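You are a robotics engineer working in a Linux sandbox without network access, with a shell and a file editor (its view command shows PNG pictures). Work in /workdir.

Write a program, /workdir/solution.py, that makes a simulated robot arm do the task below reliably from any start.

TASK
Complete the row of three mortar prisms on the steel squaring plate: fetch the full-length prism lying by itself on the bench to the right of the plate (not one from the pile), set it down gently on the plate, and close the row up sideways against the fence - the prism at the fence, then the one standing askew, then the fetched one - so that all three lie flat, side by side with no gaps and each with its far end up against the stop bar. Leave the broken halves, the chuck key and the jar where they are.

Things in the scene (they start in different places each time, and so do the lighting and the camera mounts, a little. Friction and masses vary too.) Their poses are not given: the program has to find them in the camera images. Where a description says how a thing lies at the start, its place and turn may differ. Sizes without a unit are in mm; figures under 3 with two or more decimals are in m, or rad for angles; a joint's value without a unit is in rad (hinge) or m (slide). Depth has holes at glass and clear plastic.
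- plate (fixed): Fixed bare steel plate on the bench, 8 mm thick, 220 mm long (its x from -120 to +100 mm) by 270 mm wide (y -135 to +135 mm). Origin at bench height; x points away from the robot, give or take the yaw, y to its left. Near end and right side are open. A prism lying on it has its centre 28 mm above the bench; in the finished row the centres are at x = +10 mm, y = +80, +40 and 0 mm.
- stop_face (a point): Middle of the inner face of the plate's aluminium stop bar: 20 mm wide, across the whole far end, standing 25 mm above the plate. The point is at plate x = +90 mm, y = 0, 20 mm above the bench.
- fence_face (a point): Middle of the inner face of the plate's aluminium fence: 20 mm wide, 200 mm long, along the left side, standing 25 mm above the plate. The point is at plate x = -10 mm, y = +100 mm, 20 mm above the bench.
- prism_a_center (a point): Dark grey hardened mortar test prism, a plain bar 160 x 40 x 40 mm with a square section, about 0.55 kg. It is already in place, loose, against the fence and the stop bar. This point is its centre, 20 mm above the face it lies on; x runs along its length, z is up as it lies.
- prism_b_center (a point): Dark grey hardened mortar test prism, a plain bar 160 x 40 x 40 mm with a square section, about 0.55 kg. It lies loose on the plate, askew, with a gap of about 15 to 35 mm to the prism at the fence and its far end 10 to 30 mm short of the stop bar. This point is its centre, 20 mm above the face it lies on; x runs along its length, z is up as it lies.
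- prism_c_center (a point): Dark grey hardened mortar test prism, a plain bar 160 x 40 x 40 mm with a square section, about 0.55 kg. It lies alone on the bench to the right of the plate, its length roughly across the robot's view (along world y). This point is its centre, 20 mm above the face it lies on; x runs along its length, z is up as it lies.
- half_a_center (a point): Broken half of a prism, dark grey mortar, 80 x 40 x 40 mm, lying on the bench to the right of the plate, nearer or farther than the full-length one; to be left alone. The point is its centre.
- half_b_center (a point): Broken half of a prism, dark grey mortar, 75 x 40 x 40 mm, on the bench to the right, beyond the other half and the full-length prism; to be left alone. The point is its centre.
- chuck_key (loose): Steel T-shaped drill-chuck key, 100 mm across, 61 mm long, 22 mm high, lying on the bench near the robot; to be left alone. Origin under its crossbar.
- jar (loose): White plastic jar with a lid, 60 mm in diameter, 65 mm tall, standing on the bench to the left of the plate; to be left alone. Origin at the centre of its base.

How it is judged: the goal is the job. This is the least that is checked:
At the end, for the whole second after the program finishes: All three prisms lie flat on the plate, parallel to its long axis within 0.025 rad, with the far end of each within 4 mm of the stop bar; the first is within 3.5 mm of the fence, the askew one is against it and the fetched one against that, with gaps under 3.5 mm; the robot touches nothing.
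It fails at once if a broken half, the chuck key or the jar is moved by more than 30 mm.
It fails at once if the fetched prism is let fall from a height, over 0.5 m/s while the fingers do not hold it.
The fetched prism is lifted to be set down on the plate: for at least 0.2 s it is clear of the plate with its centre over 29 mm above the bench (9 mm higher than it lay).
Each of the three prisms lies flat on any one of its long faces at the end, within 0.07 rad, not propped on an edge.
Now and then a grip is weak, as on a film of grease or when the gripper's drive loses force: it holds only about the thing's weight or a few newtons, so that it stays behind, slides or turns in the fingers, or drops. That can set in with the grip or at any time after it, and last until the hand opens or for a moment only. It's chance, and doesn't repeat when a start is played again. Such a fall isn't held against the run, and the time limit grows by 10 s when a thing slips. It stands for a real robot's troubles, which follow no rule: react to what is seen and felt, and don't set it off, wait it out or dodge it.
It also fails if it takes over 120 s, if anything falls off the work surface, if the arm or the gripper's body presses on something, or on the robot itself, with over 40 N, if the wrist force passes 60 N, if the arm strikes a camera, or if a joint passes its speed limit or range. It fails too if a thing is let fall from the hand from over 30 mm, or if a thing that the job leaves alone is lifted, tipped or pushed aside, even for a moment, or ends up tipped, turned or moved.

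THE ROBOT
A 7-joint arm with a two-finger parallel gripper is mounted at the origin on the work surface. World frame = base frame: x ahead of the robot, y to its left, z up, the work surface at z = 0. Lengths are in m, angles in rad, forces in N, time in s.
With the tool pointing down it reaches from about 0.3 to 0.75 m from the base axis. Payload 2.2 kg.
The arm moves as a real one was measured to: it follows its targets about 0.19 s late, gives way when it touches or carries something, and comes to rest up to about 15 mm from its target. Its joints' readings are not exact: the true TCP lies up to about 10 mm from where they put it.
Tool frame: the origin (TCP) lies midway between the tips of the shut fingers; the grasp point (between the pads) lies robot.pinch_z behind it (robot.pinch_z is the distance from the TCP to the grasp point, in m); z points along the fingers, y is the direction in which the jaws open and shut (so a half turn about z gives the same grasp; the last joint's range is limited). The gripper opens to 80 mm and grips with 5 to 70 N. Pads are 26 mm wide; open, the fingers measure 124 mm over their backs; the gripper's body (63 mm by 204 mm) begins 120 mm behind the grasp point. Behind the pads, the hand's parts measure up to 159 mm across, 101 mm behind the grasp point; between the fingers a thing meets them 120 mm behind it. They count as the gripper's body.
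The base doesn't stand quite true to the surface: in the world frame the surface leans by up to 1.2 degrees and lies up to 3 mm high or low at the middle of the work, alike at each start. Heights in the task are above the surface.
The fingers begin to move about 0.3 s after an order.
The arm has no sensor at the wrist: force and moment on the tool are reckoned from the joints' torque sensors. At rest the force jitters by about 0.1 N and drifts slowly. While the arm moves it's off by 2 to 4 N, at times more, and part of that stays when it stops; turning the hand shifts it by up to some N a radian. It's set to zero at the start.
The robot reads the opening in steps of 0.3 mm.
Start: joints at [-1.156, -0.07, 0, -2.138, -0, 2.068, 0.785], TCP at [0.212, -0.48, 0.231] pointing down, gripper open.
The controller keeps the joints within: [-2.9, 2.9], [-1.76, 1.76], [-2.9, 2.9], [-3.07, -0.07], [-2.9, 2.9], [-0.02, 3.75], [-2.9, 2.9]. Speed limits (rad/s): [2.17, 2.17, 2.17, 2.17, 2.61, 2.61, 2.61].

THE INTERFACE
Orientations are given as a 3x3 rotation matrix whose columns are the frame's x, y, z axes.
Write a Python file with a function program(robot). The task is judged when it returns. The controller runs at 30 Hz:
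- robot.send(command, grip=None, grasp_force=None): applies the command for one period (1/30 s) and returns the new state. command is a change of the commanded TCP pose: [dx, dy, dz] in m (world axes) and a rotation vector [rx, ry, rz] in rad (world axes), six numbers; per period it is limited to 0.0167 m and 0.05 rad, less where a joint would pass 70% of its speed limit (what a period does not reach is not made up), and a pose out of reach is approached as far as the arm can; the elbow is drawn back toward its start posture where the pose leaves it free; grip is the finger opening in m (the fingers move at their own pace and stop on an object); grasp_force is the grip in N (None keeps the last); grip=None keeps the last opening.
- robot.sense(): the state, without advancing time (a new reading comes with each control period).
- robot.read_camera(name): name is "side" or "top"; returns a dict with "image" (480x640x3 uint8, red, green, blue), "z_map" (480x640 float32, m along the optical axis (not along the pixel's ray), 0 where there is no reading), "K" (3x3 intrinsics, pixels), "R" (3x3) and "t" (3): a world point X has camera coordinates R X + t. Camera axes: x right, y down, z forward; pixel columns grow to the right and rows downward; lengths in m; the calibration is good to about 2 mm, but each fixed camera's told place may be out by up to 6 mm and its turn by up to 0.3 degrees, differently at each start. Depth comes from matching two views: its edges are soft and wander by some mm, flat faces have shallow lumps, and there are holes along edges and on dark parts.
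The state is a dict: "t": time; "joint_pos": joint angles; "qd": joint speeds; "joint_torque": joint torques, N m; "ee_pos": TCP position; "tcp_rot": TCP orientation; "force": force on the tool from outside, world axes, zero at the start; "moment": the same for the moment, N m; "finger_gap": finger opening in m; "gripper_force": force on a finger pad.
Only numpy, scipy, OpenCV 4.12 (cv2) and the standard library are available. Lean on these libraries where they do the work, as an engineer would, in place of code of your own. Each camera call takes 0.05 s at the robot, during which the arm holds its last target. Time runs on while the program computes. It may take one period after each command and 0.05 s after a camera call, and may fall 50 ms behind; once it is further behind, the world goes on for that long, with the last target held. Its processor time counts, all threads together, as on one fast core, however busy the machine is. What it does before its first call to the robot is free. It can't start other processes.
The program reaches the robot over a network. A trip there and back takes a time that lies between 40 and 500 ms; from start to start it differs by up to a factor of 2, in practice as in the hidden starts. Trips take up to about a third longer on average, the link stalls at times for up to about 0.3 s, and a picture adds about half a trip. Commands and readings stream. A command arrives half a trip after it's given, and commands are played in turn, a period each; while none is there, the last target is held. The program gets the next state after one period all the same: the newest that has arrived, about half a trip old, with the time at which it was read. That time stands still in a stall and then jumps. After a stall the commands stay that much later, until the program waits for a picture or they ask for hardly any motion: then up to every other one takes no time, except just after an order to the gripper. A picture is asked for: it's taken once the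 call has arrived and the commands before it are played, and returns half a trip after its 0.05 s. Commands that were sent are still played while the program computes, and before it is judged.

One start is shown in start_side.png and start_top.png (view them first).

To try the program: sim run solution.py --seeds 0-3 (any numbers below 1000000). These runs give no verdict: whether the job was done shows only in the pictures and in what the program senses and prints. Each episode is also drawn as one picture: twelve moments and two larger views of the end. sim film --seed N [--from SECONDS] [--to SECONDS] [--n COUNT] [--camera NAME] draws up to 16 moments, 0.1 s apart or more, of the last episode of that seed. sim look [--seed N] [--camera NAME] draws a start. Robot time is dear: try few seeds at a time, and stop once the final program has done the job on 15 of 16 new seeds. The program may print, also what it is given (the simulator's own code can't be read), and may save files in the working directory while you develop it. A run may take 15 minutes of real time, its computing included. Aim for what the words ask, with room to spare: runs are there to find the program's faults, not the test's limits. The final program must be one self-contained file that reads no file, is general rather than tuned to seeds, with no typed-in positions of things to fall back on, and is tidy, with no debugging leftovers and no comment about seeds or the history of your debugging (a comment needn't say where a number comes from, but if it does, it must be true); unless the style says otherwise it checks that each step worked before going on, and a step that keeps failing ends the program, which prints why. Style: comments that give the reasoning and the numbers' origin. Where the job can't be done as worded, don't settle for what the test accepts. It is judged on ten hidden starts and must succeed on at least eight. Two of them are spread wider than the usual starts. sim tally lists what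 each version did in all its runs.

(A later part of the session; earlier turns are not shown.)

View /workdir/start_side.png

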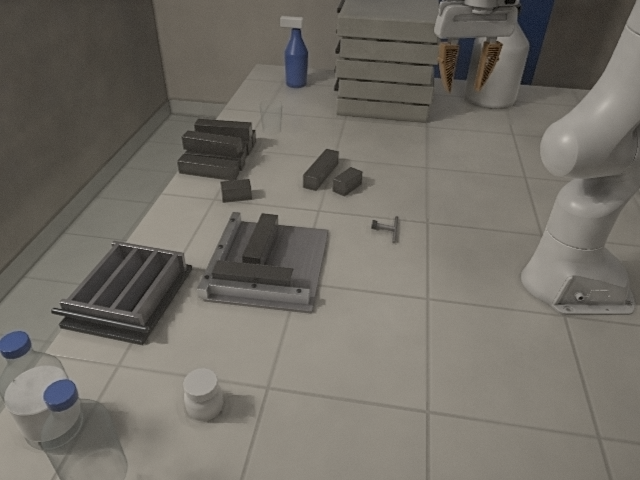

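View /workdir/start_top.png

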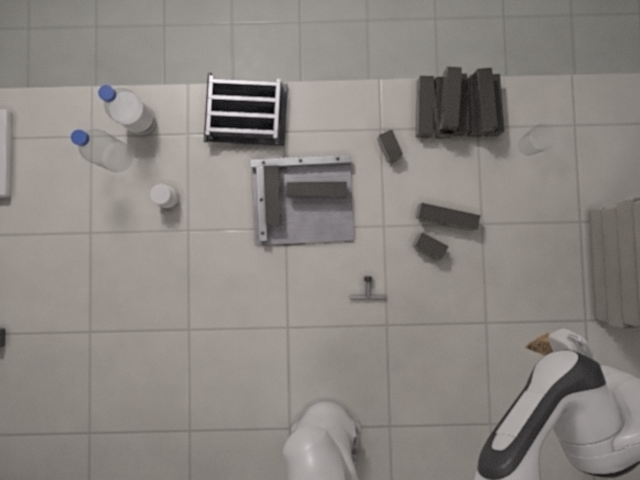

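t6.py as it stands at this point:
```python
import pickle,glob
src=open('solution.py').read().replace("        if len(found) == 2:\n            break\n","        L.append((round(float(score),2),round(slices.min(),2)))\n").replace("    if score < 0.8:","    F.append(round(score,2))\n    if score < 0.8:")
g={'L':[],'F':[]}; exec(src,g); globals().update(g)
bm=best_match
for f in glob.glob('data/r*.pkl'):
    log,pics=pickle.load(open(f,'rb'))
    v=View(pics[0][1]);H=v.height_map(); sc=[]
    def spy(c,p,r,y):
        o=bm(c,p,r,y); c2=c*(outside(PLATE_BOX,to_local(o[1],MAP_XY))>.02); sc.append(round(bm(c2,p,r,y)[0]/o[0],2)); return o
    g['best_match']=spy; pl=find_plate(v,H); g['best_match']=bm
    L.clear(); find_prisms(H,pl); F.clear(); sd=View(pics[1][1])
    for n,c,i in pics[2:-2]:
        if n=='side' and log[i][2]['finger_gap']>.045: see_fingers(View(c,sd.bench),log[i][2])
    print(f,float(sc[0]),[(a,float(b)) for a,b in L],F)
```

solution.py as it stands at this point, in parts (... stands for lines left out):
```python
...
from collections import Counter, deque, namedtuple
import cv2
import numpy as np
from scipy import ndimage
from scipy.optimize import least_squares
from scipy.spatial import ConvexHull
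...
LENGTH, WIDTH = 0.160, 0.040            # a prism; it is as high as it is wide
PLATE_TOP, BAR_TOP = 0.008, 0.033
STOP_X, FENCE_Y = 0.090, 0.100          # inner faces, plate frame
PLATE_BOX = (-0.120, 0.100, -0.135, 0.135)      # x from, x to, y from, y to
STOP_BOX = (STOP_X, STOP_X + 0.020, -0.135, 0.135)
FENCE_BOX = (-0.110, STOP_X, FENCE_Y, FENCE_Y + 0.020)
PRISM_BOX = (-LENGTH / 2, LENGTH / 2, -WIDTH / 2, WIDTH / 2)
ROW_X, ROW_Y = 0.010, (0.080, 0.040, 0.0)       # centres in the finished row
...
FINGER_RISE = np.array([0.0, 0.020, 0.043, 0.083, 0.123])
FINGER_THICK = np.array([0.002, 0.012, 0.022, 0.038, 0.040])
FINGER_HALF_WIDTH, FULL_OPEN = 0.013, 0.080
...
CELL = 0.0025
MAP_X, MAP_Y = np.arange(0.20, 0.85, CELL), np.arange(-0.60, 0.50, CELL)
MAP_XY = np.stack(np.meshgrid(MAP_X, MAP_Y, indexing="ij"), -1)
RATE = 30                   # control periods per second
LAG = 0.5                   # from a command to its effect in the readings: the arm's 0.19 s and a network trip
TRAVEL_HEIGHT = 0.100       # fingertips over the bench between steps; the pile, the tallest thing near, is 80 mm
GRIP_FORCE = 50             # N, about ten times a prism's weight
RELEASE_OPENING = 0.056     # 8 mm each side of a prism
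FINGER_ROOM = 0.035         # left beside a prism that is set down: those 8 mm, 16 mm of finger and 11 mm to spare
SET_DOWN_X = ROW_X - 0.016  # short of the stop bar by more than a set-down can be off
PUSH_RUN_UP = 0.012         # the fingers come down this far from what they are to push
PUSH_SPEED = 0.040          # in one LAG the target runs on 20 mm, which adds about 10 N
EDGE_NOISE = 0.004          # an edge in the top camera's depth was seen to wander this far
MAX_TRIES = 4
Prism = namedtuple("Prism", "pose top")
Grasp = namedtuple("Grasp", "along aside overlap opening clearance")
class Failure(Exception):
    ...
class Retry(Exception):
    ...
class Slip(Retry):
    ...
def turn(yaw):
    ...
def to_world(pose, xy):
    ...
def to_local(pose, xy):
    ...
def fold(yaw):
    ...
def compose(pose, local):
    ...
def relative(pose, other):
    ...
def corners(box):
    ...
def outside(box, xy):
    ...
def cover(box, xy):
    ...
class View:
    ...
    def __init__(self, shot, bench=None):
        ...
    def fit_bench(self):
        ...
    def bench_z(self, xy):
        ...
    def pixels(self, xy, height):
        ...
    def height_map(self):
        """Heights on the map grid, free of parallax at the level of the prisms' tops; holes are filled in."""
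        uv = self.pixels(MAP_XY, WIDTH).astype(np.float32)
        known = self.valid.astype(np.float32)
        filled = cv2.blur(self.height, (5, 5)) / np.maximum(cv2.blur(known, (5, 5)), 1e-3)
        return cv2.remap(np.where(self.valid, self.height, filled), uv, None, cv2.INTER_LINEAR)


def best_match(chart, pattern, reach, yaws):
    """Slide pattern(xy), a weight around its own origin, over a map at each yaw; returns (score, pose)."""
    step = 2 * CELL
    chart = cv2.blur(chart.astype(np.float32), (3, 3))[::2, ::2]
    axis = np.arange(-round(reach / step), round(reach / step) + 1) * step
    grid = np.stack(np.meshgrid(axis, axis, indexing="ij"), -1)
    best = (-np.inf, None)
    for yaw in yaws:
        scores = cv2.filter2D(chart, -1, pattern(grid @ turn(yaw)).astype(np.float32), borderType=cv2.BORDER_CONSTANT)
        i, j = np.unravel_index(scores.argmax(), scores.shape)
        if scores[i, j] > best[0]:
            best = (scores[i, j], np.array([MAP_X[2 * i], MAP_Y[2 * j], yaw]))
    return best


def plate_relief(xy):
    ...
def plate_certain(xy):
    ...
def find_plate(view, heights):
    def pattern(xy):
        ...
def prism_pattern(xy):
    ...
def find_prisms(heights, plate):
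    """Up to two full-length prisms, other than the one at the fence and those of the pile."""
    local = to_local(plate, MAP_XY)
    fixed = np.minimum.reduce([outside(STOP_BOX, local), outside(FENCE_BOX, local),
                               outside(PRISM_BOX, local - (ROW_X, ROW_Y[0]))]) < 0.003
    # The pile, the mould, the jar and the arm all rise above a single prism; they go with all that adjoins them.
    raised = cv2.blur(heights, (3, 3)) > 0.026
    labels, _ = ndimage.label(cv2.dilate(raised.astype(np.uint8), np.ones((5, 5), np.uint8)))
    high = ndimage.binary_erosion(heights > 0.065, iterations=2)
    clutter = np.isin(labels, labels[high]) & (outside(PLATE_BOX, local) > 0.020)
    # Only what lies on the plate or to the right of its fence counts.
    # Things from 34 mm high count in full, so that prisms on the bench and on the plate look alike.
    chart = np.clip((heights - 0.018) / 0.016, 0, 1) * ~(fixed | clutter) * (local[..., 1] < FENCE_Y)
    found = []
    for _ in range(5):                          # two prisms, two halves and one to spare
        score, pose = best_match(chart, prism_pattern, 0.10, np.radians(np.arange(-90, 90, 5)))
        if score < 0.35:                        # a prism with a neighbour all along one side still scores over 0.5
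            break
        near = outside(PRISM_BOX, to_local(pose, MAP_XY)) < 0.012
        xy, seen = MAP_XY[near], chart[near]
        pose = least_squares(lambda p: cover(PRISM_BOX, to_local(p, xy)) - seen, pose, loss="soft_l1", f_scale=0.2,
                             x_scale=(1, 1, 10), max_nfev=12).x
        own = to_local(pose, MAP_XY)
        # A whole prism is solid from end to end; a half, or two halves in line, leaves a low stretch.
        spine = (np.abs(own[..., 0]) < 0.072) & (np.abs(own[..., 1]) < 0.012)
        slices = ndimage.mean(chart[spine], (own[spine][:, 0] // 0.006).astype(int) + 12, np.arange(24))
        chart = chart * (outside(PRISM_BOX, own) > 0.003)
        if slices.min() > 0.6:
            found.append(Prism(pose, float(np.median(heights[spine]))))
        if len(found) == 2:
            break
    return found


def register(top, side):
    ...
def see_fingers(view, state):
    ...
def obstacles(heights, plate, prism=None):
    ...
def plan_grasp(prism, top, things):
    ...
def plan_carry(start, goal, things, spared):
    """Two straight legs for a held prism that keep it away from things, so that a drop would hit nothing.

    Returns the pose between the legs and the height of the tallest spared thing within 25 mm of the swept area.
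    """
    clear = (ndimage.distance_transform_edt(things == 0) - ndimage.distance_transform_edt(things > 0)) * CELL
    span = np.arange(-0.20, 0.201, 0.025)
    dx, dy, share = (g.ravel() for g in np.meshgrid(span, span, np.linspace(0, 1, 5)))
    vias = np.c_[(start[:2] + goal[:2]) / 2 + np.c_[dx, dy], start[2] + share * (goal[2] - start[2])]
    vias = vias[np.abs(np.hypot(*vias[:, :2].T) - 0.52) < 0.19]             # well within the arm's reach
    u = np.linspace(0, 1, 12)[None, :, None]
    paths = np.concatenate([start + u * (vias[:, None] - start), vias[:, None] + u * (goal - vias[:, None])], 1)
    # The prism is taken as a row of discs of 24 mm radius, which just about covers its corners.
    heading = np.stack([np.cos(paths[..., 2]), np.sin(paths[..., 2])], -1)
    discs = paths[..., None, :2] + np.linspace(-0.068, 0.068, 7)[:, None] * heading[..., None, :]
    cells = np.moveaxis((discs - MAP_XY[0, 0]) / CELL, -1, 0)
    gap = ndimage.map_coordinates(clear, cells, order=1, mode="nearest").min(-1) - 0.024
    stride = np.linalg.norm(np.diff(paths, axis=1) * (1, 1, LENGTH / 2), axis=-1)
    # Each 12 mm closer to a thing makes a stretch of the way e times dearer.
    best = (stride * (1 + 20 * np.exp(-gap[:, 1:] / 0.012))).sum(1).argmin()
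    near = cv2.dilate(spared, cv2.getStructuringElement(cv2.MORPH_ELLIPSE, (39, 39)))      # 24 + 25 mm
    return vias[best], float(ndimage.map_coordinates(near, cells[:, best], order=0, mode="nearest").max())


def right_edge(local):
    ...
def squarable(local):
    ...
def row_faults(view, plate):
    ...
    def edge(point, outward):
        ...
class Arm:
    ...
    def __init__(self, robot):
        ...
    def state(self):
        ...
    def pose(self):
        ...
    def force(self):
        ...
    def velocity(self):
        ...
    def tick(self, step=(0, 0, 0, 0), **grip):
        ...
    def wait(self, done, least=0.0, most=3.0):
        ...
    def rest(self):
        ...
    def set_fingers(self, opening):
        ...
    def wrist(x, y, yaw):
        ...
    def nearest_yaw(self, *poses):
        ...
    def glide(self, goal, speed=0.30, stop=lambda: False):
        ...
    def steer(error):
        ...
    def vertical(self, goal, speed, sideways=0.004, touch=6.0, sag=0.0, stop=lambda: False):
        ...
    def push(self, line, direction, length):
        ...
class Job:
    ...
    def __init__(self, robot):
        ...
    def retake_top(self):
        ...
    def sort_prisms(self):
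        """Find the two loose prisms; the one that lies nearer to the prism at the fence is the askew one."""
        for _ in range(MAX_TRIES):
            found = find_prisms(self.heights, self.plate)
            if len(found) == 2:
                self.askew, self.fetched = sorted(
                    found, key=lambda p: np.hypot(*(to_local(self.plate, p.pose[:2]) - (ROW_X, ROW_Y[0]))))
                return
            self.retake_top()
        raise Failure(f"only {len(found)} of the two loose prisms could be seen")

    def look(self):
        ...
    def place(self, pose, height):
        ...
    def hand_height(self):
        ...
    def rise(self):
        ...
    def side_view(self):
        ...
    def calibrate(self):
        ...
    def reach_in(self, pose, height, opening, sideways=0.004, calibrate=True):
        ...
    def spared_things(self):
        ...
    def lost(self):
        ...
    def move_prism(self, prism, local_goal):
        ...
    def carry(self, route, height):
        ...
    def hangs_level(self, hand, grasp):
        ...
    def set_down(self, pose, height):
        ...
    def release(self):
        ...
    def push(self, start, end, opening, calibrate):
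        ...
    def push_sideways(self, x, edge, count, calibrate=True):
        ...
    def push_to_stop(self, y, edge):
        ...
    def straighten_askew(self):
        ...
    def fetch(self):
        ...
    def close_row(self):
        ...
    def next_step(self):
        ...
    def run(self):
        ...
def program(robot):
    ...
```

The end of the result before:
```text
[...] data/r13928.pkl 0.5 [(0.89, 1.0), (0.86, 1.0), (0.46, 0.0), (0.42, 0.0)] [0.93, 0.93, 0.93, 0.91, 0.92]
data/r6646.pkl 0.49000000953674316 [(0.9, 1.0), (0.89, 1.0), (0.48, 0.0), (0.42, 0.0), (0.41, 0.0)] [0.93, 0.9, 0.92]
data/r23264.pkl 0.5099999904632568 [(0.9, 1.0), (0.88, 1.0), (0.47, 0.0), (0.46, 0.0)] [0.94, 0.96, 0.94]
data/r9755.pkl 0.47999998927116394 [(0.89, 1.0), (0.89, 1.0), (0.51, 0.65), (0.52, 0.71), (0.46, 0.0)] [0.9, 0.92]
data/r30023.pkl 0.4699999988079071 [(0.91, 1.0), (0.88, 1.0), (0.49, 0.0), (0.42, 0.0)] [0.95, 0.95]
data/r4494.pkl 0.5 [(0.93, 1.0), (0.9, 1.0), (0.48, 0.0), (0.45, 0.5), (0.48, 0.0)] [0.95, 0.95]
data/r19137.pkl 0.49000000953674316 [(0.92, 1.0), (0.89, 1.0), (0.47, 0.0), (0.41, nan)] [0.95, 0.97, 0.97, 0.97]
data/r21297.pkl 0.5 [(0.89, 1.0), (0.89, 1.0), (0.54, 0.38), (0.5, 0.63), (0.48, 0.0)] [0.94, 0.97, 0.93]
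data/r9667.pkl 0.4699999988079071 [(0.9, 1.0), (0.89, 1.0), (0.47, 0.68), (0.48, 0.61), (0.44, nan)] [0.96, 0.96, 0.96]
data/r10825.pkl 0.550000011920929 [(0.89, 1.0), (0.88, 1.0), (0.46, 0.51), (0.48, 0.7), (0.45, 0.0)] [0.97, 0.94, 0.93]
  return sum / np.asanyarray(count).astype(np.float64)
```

```bash
cd /workdir; python3 - <<'E'
s=open('solution.py').read()
def rep(a,b):
    global s
    assert s.count(a)==1,(s.count(a),a); s=s.replace(a,b)
rep("slices.min() > 0.6:","slices.min() > 0.85:")
rep("# The pile, the mould, the jar and the arm all rise above a single prism; they go with all that adjoins them.","# The pile and the arm rise well above a single prism; they are left out with all that adjoins them.")
rep("# A whole prism is solid from end to end; a half, or two halves in line, leaves a low stretch.","# A whole prism is solid from end to end; a half, two halves in line or a thin bar leaves a low stretch.")
open('solution.py','w').write(s)
E
python3 -m pyflakes solution.py; sim run solution.py --seeds 1000-1007 | grep -v drawn
```

```text
seed 1000: ran (81.36 s, 1.18 s of it while the program computed)
  peaks (forces smoothed over 0.04 s; joint_speed as a share of its limit): {'wrist_N': 16.74, 'joint_speed': 0.62}
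  printed:
    0 s: straighten_askew
    19 s: fetch
    fetch: the prism slipped from the fingers
    30 s: fetch
    51 s: close_row
    done at 80 s: every push stalled in place; seen: near ends off by [-2.5 -1.  -1. ] mm, right side by [-2.5 -1. ] mm
seed 1001: ran (57.28 s, 0.77 s of it while the program computed)
  peaks (forces smoothed over 0.04 s; joint_speed as a share of its limit): {'wrist_N': 17.34, 'joint_speed': 0.62}
  printed:
    0 s: fetch
    24 s: close_row
    done at 55 s: every push stalled in place; seen: near ends off by [-1.5  0.5 -2.5] mm, right side by [-0.5  0. ] mm
seed 1002: ran (76.56 s, 0.95 s of it while the program computed)
  peaks (forces smoothed over 0.04 s; joint_speed as a share of its limit): {'wrist_N': 18.47, 'joint_speed': 0.62}
  printed:
    0 s: straighten_askew
    21 s: fetch
    42 s: close_row
    done at 75 s: every push stalled in place; seen: near ends off by [0.5 0.5 0. ] mm, right side by [2. 2.] mm
seed 1003: ran (78.6 s, 1.43 s of it while the program computed)
  peaks (forces smoothed over 0.04 s; joint_speed as a share of its limit): {'wrist_N': 18.25, 'joint_speed': 0.64}
  printed:
    scipy/ndimage/_measurements.py:810: RuntimeWarning: invalid value encountered in divide
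      return sum / np.asanyarray(count).astype(np.float64)
    0 s: straighten_askew
    22 s: fetch
    44 s: close_row
    done at 76 s: every push stalled in place; seen: near ends off by [3.  2.5 1. ] mm, right side by [-1.  -0.5] mm
seed 1004: ran (64.39 s, 0.92 s of it while the program computed)
  peaks (forces smoothed over 0.04 s; joint_speed as a share of its limit): {'wrist_N': 16.6, 'joint_speed': 0.61}
  printed:
    0 s: straighten_askew
    12 s: fetch
    34 s: close_row
    done at 63 s: every push stalled in place; seen: near ends off by [ 0.5  0.5 -2. ] mm, right side by [-1.5 -2. ] mm
seed 1005: ran (74.35 s, 0.94 s of it while the program computed)
  peaks (forces smoothed over 0.04 s; joint_speed as a share of its limit): {'wrist_N': 18.53, 'joint_speed': 0.58}
  printed:
    0 s: straighten_askew
    14 s: fetch
    41 s: close_row
    done at 72 s: every push stalled in place; seen: near ends off by [0.5 1.5 1. ] mm, right side by [-1.5  1. ] mm
seed 1006: ran (73.4 s, 1.81 s of it while the program computed)
  peaks (forces smoothed over 0.04 s; joint_speed as a share of its limit): {'wrist_N': 18.24, 'joint_speed': 0.58}
  printed:
    0 s: straighten_askew
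    14 s: fetch
    38 s: close_row
    done at 69 s: every push stalled in place; seen: near ends off by [ 1.5 -2.5 -2. ] mm, right side by [-1. -5.] mm
seed 1007: ran (54.36 s, 0.7 s of it while the program computed)
  peaks (forces smoothed over 0.04 s; joint_speed as a share of its limit): {'wrist_N': 21.95, 'joint_speed': 0.59}
  printed:
    0 s: fetch
    21 s: close_row
    done at 53 s: every push stalled in place; seen: near ends off by [0.5 2.5 1. ] mm, right side by [-2.  0.] mm
8 run
```

```bash
cd /workdir; cat solution.py devtail.py > dev.py; sim run dev.py --seeds 1003,1006 | grep -E "rec|ran|done"; cat > t7.py <<'E'
import pickle,glob,os
src=open('solution.py').read().replace("        if len(found) == 2:\n","        L.append((round(float(score),2),float(round(slices.min(),2)),np.round(pose,2).tolist()))\n        if len(found) == 2:\n")
g={'L':[]}; exec(src,g); globals().update(g)
ims=[]
for f in sorted(glob.glob('data/r*.pkl'),key=os.path.getmtime)[-2:]:
    log,pics=pickle.load(open(f,'rb'))
    v=View(pics[0][1]);pl=find_plate(v,v.height_map()); print(f)
    for n,c,i in pics:
        if n=='top':
            H=View(c,v.bench).height_map(); L.clear(); r=find_prisms(H,pl); print(i,len(r),L)
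            if len(L)>2: ims.append(cv2.resize(cv2.applyColorMap(np.clip((H[::-1,::-1]+.01)/.08*255,0,255).astype('u1'),cv2.COLORMAP_TURBO),None,fx=2,fy=2))
if ims: cv2.imwrite('m.png',np.vstack(ims[:1]+ims[-1:]))
E
python3 t7.py
```

View /workdir/m.png

```text
seed 1003: ran (92.52 s, 1.23 s of it while the program computed)
    done at 90 s: every push stalled in place; seen: near ends off by [ 2.   1.5 -0.5] mm, right side by [-3. -2.] mm
    rec 18504
seed 1006: ran (72.32 s, 0.93 s of it while the program computed)
    done at 69 s: every push stalled in place; seen: near ends off by [ 1.5  0.  -2. ] mm, right side by [-0.5 -3.5] mm
    rec 20193
Traceback (most recent call last):
  File "/workdir/t7.py", line 3, in <module>
    g={'L':[]}; exec(src,g); globals().update(g)
                ~~~~^^^^^^^
  File "<string>", line 566
    self.retake_top()
                     ^
IndentationError: unindent does not match any outer indentation level
```

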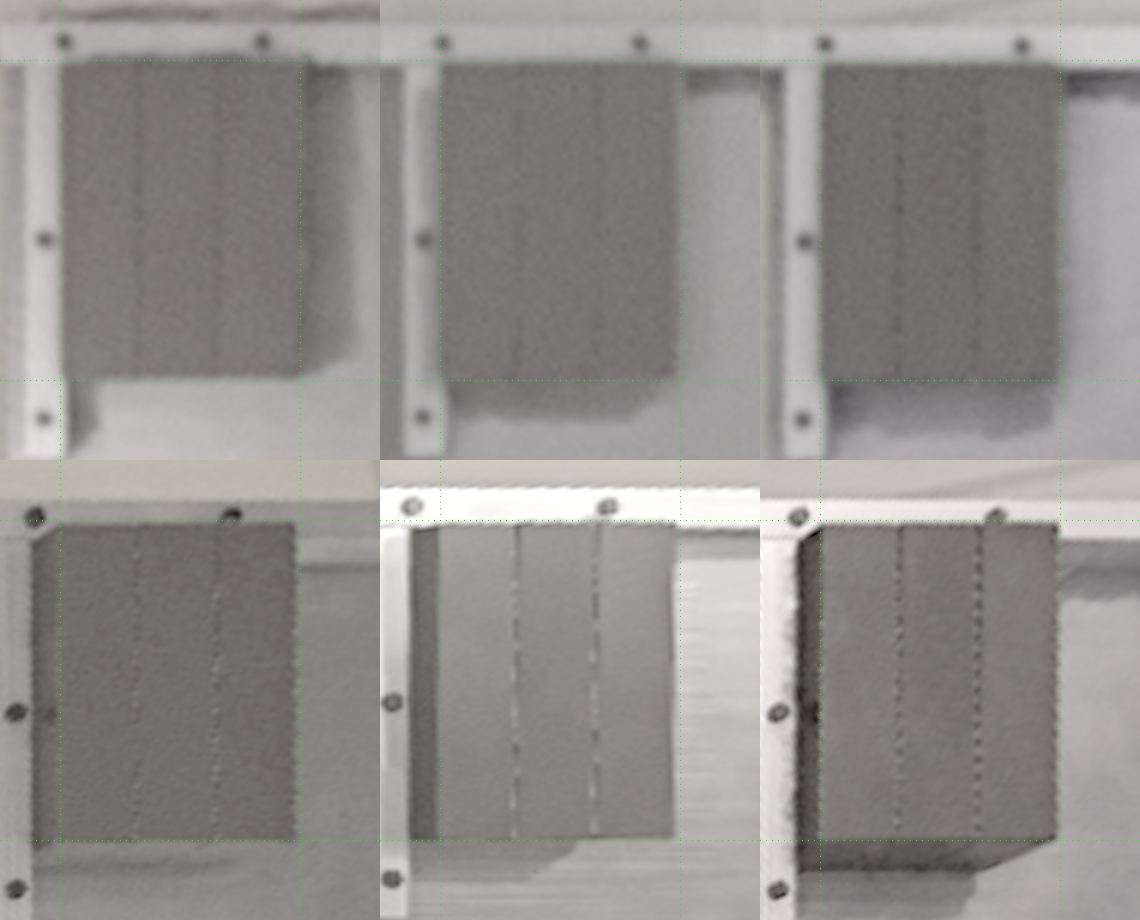

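```bash
cd /workdir; sed -i 's/        if len(found) == 2:\\n")/        if len(found) == 2:\\n",1)/' t7.py; sed -i 's/\[-2:\]:/:/' t7.py; python3 t7.py 2>&1 | awk '/^data/{f=$0;next} {n=gsub(/\(/,"(")} n>2 || $2!=2 || f~/18504|20193/ {print f,$0}'
```

View /workdir/m.png

```text
 scipy/ndimage/_measurements.py:810: RuntimeWarning: invalid value encountered in divide
   return sum / np.asanyarray(count).astype(np.float64)
data/r2943.pkl 1521 1 [(0.59, 1.0, [0.53, 0.15, -0.11]), (0.75, 0.76, [0.54, 0.18, -0.18]), (0.48, 0.0, [0.45, -0.37, -1.59]), (0.44, 0.0, [0.71, -0.19, 0.43]), (0.38, nan, [0.85, 0.18, -1.95])]
data/r20193.pkl 0 2 [(0.89, 1.0, [0.62, -0.29, 1.04]), (0.88, 1.0, [0.53, -0.02, -0.24])]
data/r20193.pkl 362 2 [(0.91, 1.0, [0.62, -0.29, 1.04]), (0.84, 1.0, [0.53, 0.03, -0.17])]
data/r20193.pkl 1047 2 [(0.87, 1.0, [0.54, -0.05, -0.14]), (0.82, 1.0, [0.53, 0.03, -0.14])]
data/r20193.pkl 1941 2 [(0.6, 1.0, [0.56, 0.02, -0.15]), (0.7, 0.95, [0.56, -0.02, -0.14])]
data/r20193.pkl 1941 2 [(0.59, 1.0, [0.56, 0.02, -0.16]), (0.71, 0.93, [0.56, -0.01, -0.15])]
data/r18504.pkl 0 2 [(0.88, 1.0, [0.44, -0.25, 1.03]), (0.85, 1.0, [0.6, 0.02, -0.21])]
data/r18504.pkl 397 2 [(0.89, 1.0, [0.6, 0.01, -0.22]), (0.87, 1.0, [0.44, -0.25, 1.04])]
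data/r18504.pkl 973 2 [(0.9, 1.0, [0.6, 0.02, 0.07]), (0.88, 1.0, [0.44, -0.25, 1.05])]
data/r18504.pkl 1570 2 [(0.91, 1.0, [0.6, 0.02, 0.09]), (0.88, 1.0, [0.61, -0.05, 0.08])]
data/r18504.pkl 2507 2 [(0.6, 1.0, [0.61, 0.05, 0.08]), (0.77, 1.0, [0.62, 0.01, 0.06])]
data/r18504.pkl 2507 1 [(0.61, 1.0, [0.62, 0.03, -0.01]), (0.73, 0.75, [0.61, 0.06, 0.02]), (0.46, 0.0, [0.62, -0.32, 1.2]), (0.43, nan, [0.82, -0.18, 0.26])]
```

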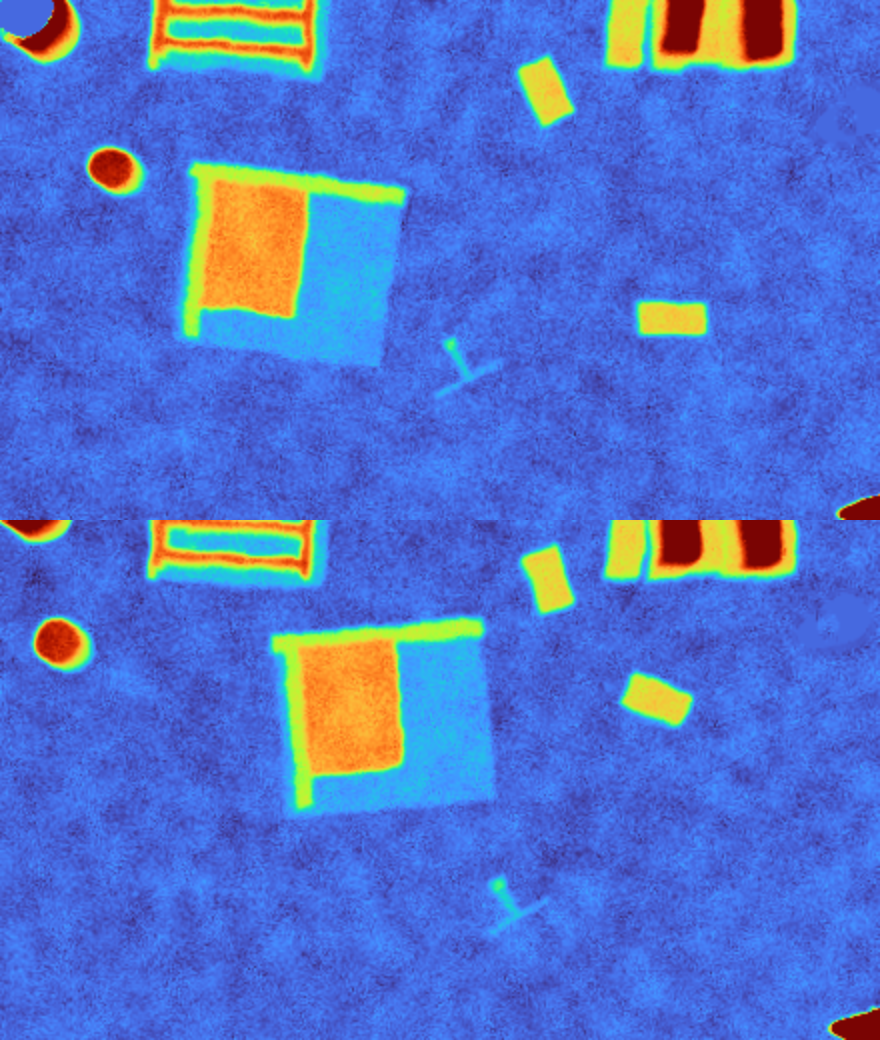

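```bash
cd /workdir; cp solution.py prev.py; python3 - <<'E'
s=open('solution.py').read()
i=s.index("        near = outside(PRISM_BOX, to_local(pose, MAP_XY)) < 0.012");j=s.index("        if len(found) == 2:\n            break")
s=s[:i]+'''        # The grid moves with the prism, so only free edges pull on the fit, not a neighbour that touches it.
        soft = cv2.GaussianBlur(chart.astype(float), (0, 0), 1)
        pose = least_squares(lambda p: (sample(soft, to_world(p, grid)) - cover(PRISM_BOX, grid)).ravel(), pose,
                             loss="soft_l1", f_scale=0.2, x_scale=(1, 1, 10), max_nfev=20).x
        # A whole prism is solid from end to end; a half, two halves in line or a thin bar leaves a low stretch.
        if sample(chart, to_world(pose, spine)).mean(1).min() > 0.85:
            found.append(Prism(pose, float(np.median(sample(heights, to_world(pose, spine))))))
        chart = chart * (outside(PRISM_BOX, to_local(pose, MAP_XY)) > 0.001)
'''+s[j:]
s=s.replace('''    found = []
    for _ in range(5): ''','''    grid = np.mgrid[-0.090:0.090:73j, -0.030:0.030:25j].transpose(1, 2, 0)        # a prism and 10 mm around it
    spine = grid[8:-8, 8:-8]                                                        # its top, less a 10 mm rim
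    found = []
    for _ in range(5): ''')
s=s.replace('''def best_match(''','''def sample(chart, xy):
    """A map's values at bench positions."""
    return ndimage.map_coordinates(chart, np.moveaxis((xy - MAP_XY[0, 0]) / CELL, -1, 0), order=1)


def best_match(''')
a='''    cells = np.moveaxis((discs - MAP_XY[0, 0]) / CELL, -1, 0)
    gap = ndimage.map_coordinates(clear, cells, order=1, mode="nearest").min(-1) - 0.024
'''
assert a in s; s=s.replace(a,"    gap = sample(clear, discs).min(-1) - 0.024\n")
a='float(ndimage.map_coordinates(near, cells[:, best], order=0, mode="nearest").max())'
assert a in s; s=s.replace(a,"float(sample(near, discs[best]).max())")
open('solution.py','w').write(s)
E
python3 -m pyflakes solution.py; cat > t8.py <<'E'
import pickle,glob,prev
from solution import *
np.set_printoptions(precision=1,suppress=True,linewidth=200)
D=[];Fin=[]
for f in glob.glob('data/r*.pkl'):
    log,pics=pickle.load(open(f,'rb'))
    v=View(pics[0][1]);pl=find_plate(v,v.height_map())
    tops=[(c,i) for n,c,i in pics if n=='top']
    for c,i in tops:
        H=View(c,v.bench).height_map(); a=find_prisms(H,pl)
        if len(a)!=2: print('MISS',f,i); continue
        a=sorted([relative(pl,p.pose) for p in a],key=lambda p:-p[1])
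        if i==len(log): Fin.append(np.r_[a[0],a[1]]*([1000,1000,57.3]*2))
        else:
            b=sorted([relative(pl,p.pose) for p in prev.find_prisms(H,pl)],key=lambda p:-p[1])
            if len(b)==2: D+=[relative(x,y)*(1000,1000,57.3) for x,y in zip(a,b)]
D=np.array(D);Fin=np.array(Fin);print(len(D),D.std(0),np.abs(D).max(0));print(len(Fin),Fin.mean(0),Fin.std(0),np.abs(Fin-Fin.mean(0)).max(0))
log,pics=pickle.load(open('data/r18504.pkl','rb'))
for c,k,s in log[200:330:8]: print(round(s['t'],1),k,s['ee_pos']*1000,round(s['finger_gap']*1000),round(s['gripper_force']),s['force'])
E
python3 t8.py
```

```text
92 [0.1 0.7 0.1] [0.4 5.7 1.2]
30 [ 7.8 37.2 -0.   8.1 -2.5 -0.2] [0.7 0.6 0.1 0.5 0.9 0.4] [1.4 1.8 0.3 1.1 2.5 0.8]
8.3 {} [602.2  11.7  21.4] 70 0 [-0.5  0.9  2.2]
8.6 {} [602.4  11.8  21.1] 70 0 [0.3 0.5 2.6]
8.8 {} [602.4  11.9  21. ] 55 0 [0.4 0.1 2.3]
9.1 {} [602.5  12.4  21. ] 38 50 [-0.3  0.   3.5]
9.4 {} [602.5  12.4  20.9] 39 25 [-0.2 -0.4  4.5]
9.7 {} [602.5  12.4  20.9] 39 25 [ 0.5 -1.   4.6]
9.9 {} [602.6  12.4  20.9] 39 25 [-0.  -1.5  4.1]
10.2 {} [603.3  12.3  22.4] 38 25 [-0.1  1.8 -1. ]
10.4 {} [607.8  11.8  35.9] 38 25 [-2.1  0.4 -1.6]
10.7 {'grip': np.float64(0.056), 'grasp_force': 50} [609.3  12.1  55.1] 19 0 [ 0.8  1.5 -1. ]
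11.0 {} [609.4  12.2  66.3] 1 0 [ 0.1  2.4 -0.5]
11.2 {} [606.6  11.8  64.1] 1 0 [0.7 2.5 1. ]
11.5 {} [606.5  11.9  64. ] 22 0 [0.2 1.9 0.6]
11.8 {} [606.5  11.9  64. ] 49 0 [0.1 2.  0.6]
12.1 {} [606.5  11.9  64. ] 56 0 [0.1 1.7 0.6]
12.3 {} [606.6  11.8  65.1] 56 0 [ 0.9  2.2 -0.7]
12.6 {} [605.1  11.4  82.2] 56 0 [0.3 1.  0.8]
```

```bash
cd /workdir; sim run solution.py --seeds 2000-2015 > final.txt; grep -v drawn final.txt | grep -v printed; sim tally | tail -3; python3 - <<'E'
import cv2,numpy as np,re
fs=re.findall(r'picture: (\S+)',open('/workdir/final.txt').read())
for k in range(2):
    t=[]
    for f in fs[8*k:8*k+8]:
        im=cv2.imread(f); a=im[675+70:675+310,170:490]; b=im[675+110:675+350,600+120:600+440]
        x=cv2.resize(np.hstack([a,b]),None,fx=1.55,fy=1.55,interpolation=cv2.INTER_CUBIC); x=(255*(x/255)**.7).astype('u1')
        t.append(cv2.putText(x,f[-8:-4],(5,25),0,.8,(0,0,255),2))
    cv2.imwrite(f'/workdir/m{k}.png',np.vstack([np.hstack(t[i:i+2]) for i in range(0,8,2)]))
E
```

View /workdir/m0.png

View /workdir/m1.png

```text
seed 2000: ran (59.73 s, 0.72 s of it while the program computed)
  peaks (forces smoothed over 0.04 s; joint_speed as a share of its limit): {'wrist_N': 18.48, 'joint_speed': 0.58}
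    0 s: fetch
    26 s: close_row
    done at 58 s: every push stalled in place; seen: near ends off by [1.  3.5 3. ] mm, right side by [3.5 2.5] mm
seed 2001: ran (54.92 s, 0.74 s of it while the program computed)
  peaks (forces smoothed over 0.04 s; joint_speed as a share of its limit): {'wrist_N': 16.0, 'joint_speed': 0.57}
    0 s: fetch
    22 s: close_row
    done at 53 s: every push stalled in place; seen: near ends off by [1.5 1.  1. ] mm, right side by [ 0.  -0.5] mm
seed 2002: ran (71.05 s, 0.95 s of it while the program computed)
  peaks (forces smoothed over 0.04 s; joint_speed as a share of its limit): {'wrist_N': 19.76, 'joint_speed': 0.61}
    0 s: straighten_askew
    15 s: fetch
    38 s: close_row
    done at 69 s: every push stalled in place; seen: near ends off by [-1.   0.5  0.5] mm, right side by [-0.5  0.5] mm
seed 2003: ran (77.83 s, 0.97 s of it while the program computed)
  peaks (forces smoothed over 0.04 s; joint_speed as a share of its limit): {'wrist_N': 18.92, 'joint_speed': 0.61}
    0 s: straighten_askew
    20 s: fetch
    44 s: close_row
    done at 76 s: every push stalled in place; seen: near ends off by [ 0.  -1.5 -1. ] mm, right side by [-1.  0.] mm
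seed 2004: ran (54.07 s, 0.75 s of it while the program computed)
  peaks (forces smoothed over 0.04 s; joint_speed as a share of its limit): {'wrist_N': 17.72, 'joint_speed': 0.61}
    0 s: fetch
    22 s: close_row
    done at 52 s: every push stalled in place; seen: near ends off by [0.5 1.  0.5] mm, right side by [0.  0.5] mm
seed 2005: ran (76.26 s, 1.04 s of it while the program computed)
  peaks (forces smoothed over 0.04 s; joint_speed as a share of its limit): {'wrist_N': 17.27, 'joint_speed': 0.63}
    0 s: straighten_askew
    21 s: fetch
    42 s: close_row
    done at 74 s: every push stalled in place; seen: near ends off by [ 3.   0.5 -2.5] mm, right side by [0.5 2.5] mm
seed 2006: ran (78.68 s, 0.93 s of it while the program computed)
  peaks (forces smoothed over 0.04 s; joint_speed as a share of its limit): {'wrist_N': 19.27, 'joint_speed': 0.6}
    0 s: straighten_askew
    22 s: fetch
    45 s: close_row
    done at 77 s: every push stalled in place; seen: near ends off by [ 0.5 -2.5 -0.5] mm, right side by [ 0.  -0.5] mm
seed 2007: ran (53.88 s, 0.72 s of it while the program computed)
  peaks (forces smoothed over 0.04 s; joint_speed as a share of its limit): {'wrist_N': 17.81, 'joint_speed': 0.64}
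    0 s: fetch
    21 s: close_row
    done at 52 s: every push stalled in place; seen: near ends off by [ 3.5  2.5 -0.5] mm, right side by [-3.5  0. ] mm
seed 2008: ran (75.67 s, 0.93 s of it while the program computed)
  peaks (forces smoothed over 0.04 s; joint_speed as a share of its limit): {'wrist_N': 17.4, 'joint_speed': 0.63}
    0 s: straighten_askew
    20 s: fetch
    42 s: close_row
    done at 74 s: every push stalled in place; seen: near ends off by [ 1.5 -0.5  0.5] mm, right side by [ 1.  -2.5] mm
seed 2009: ran (75.31 s, 0.92 s of it while the program computed)
  peaks (forces smoothed over 0.04 s; joint_speed as a share of its limit): {'wrist_N': 17.82, 'joint_speed': 0.62}
    0 s: straighten_askew
    19 s: fetch
    42 s: close_row
    done at 73 s: every push stalled in place; seen: near ends off by [ 0.5 -0.5 -0.5] mm, right side by [1. 2.] mm
seed 2010: ran (58.01 s, 0.73 s of it while the program computed)
  peaks (forces smoothed over 0.04 s; joint_speed as a share of its limit): {'wrist_N': 19.06, 'joint_speed': 0.6}
    0 s: fetch
    25 s: close_row
    done at 56 s: every push stalled in place; seen: near ends off by [-2.  0.  0.] mm, right side by [ 0.5 -2.5] mm
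seed 2011: ran (52.61 s, 0.78 s of it while the program computed)
  peaks (forces smoothed over 0.04 s; joint_speed as a share of its limit): {'wrist_N': 16.78, 'joint_speed': 0.61}
    0 s: fetch
    21 s: close_row
    done at 51 s: every push stalled in place; seen: near ends off by [ 0.5 -1.  -1.5] mm, right side by [-1.  0.] mm
seed 2012: ran (56.38 s, 0.72 s of it while the program computed)
  peaks (forces smoothed over 0.04 s; joint_speed as a share of its limit): {'wrist_N': 18.01, 'joint_speed': 0.61}
    0 s: fetch
    23 s: close_row
    done at 54 s: every push stalled in place; seen: near ends off by [1.5 0.  1.5] mm, right side by [ 2.  -1.5] mm
seed 2013: ran (78.42 s, 0.93 s of it while the program computed)
  peaks (forces smoothed over 0.04 s; joint_speed as a share of its limit): {'wrist_N': 18.73, 'joint_speed': 0.57}
    0 s: straighten_askew
    22 s: fetch
    44 s: close_row
    done at 76 s: every push stalled in place; seen: near ends off by [2.  1.  2.5] mm, right side by [-1. -1.] mm
seed 2014: ran (69.8 s, 0.89 s of it while the program computed)
  peaks (forces smoothed over 0.04 s; joint_speed as a share of its limit): {'wrist_N': 16.69, 'joint_speed': 0.6}
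    0 s: fetch
    fetch: the prism slipped from the fingers
    14 s: fetch
    36 s: close_row
    done at 68 s: every push stalled in place; seen: near ends off by [ 1.5 -1.5 -1.5] mm, right side by [1.5 2.5] mm
seed 2015: ran (73.08 s, 0.91 s of it while the program computed)
  peaks (forces smoothed over 0.04 s; joint_speed as a share of its limit): {'wrist_N': 17.63, 'joint_speed': 0.62}
    0 s: straighten_askew
    19 s: fetch
    41 s: close_row
    done at 71 s: every push stalled in place; seen: near ends off by [ 1.5 -0.5 -1.5] mm, right side by [0.5 0. ] mm
16 run
version 7, solution.py: 8 runs, on seeds 1000-1007; peak wrist force 22 N, highest fall 0 mm, largest shift of a thing to be left alone 0 mm
version 8, dev.py: 2 runs, on seeds 1003,1006; peak wrist force 18 N, highest fall 0 mm, largest shift of a thing to be left alone 0 mm
version 9, solution.py as it stands: 16 runs, on seeds 2000-2015; peak wrist force 20 N, highest fall 0 mm, largest shift of a thing to be left alone 0 mm
```

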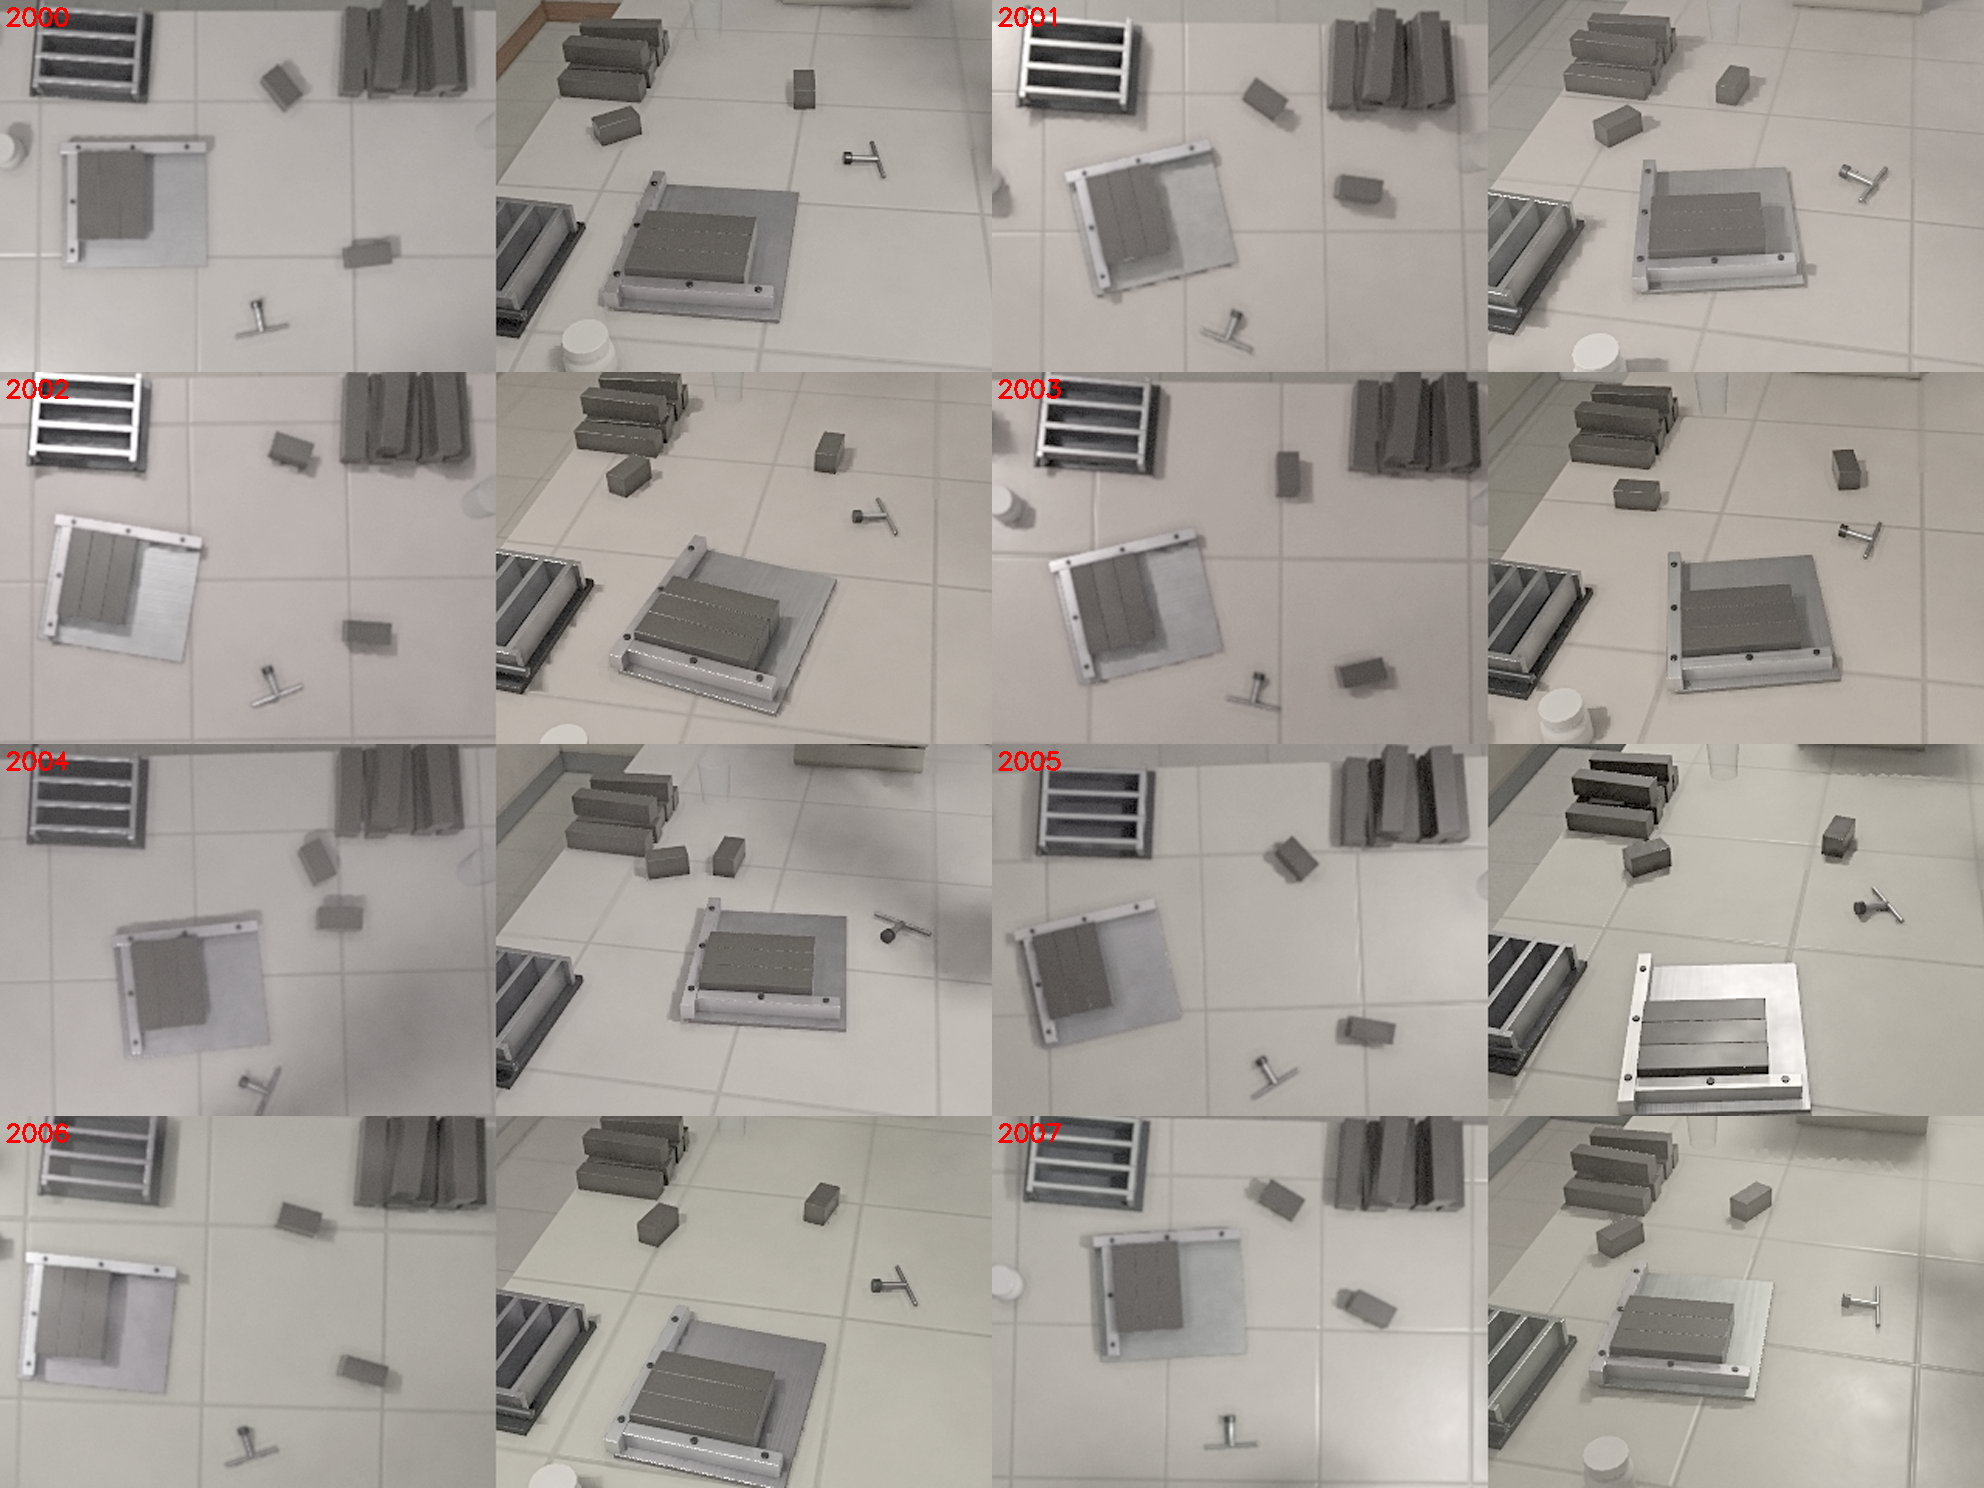

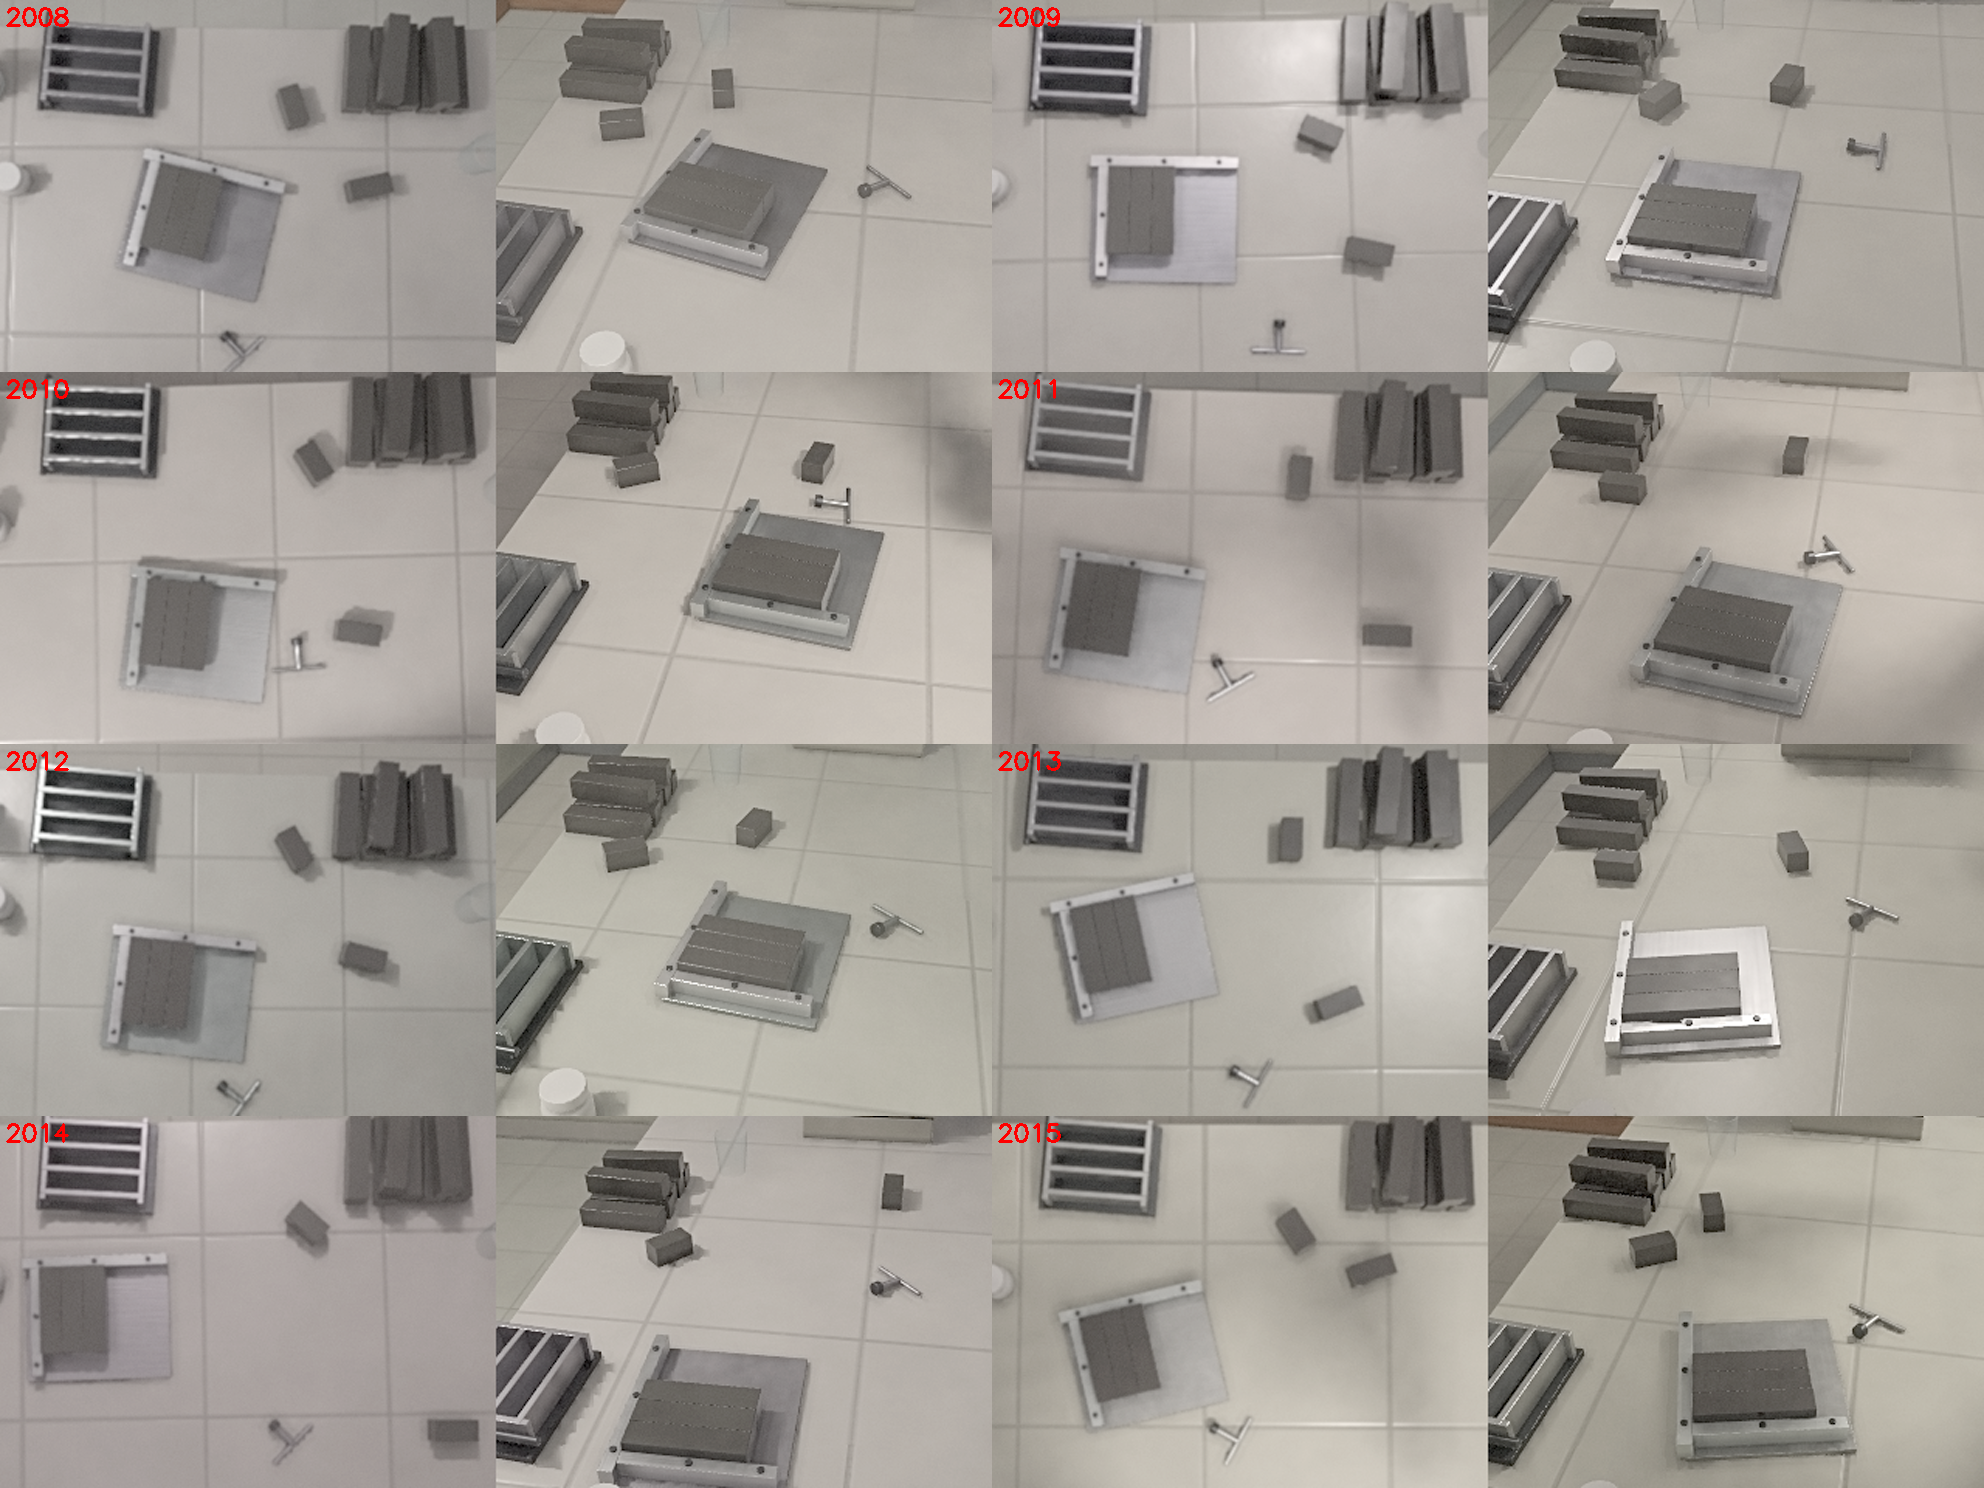

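```bash
cd /workdir; mkdir -p dev && mv act.py cal.py cap.py dev.py devtail.py edges.py ex.py fin.py inj.py p?.py pl.py prev.py t?.py v.py vis.py m*.png final.txt data dev/; rm -rf __pycache__; grep -nEi "dbg|seed|pickle|open\(" solution.py; ls; sim tally | tail -1
```

```text
dev
pics
solution.py
start_side.png
start_top.png
version 9, solution.py as it stands: 16 runs, on seeds 2000-2015; peak wrist force 20 N, highest fall 0 mm, largest shift of a thing to be left alone 0 mm
mv: cannot stat 'pl.py': No such file or directory
```

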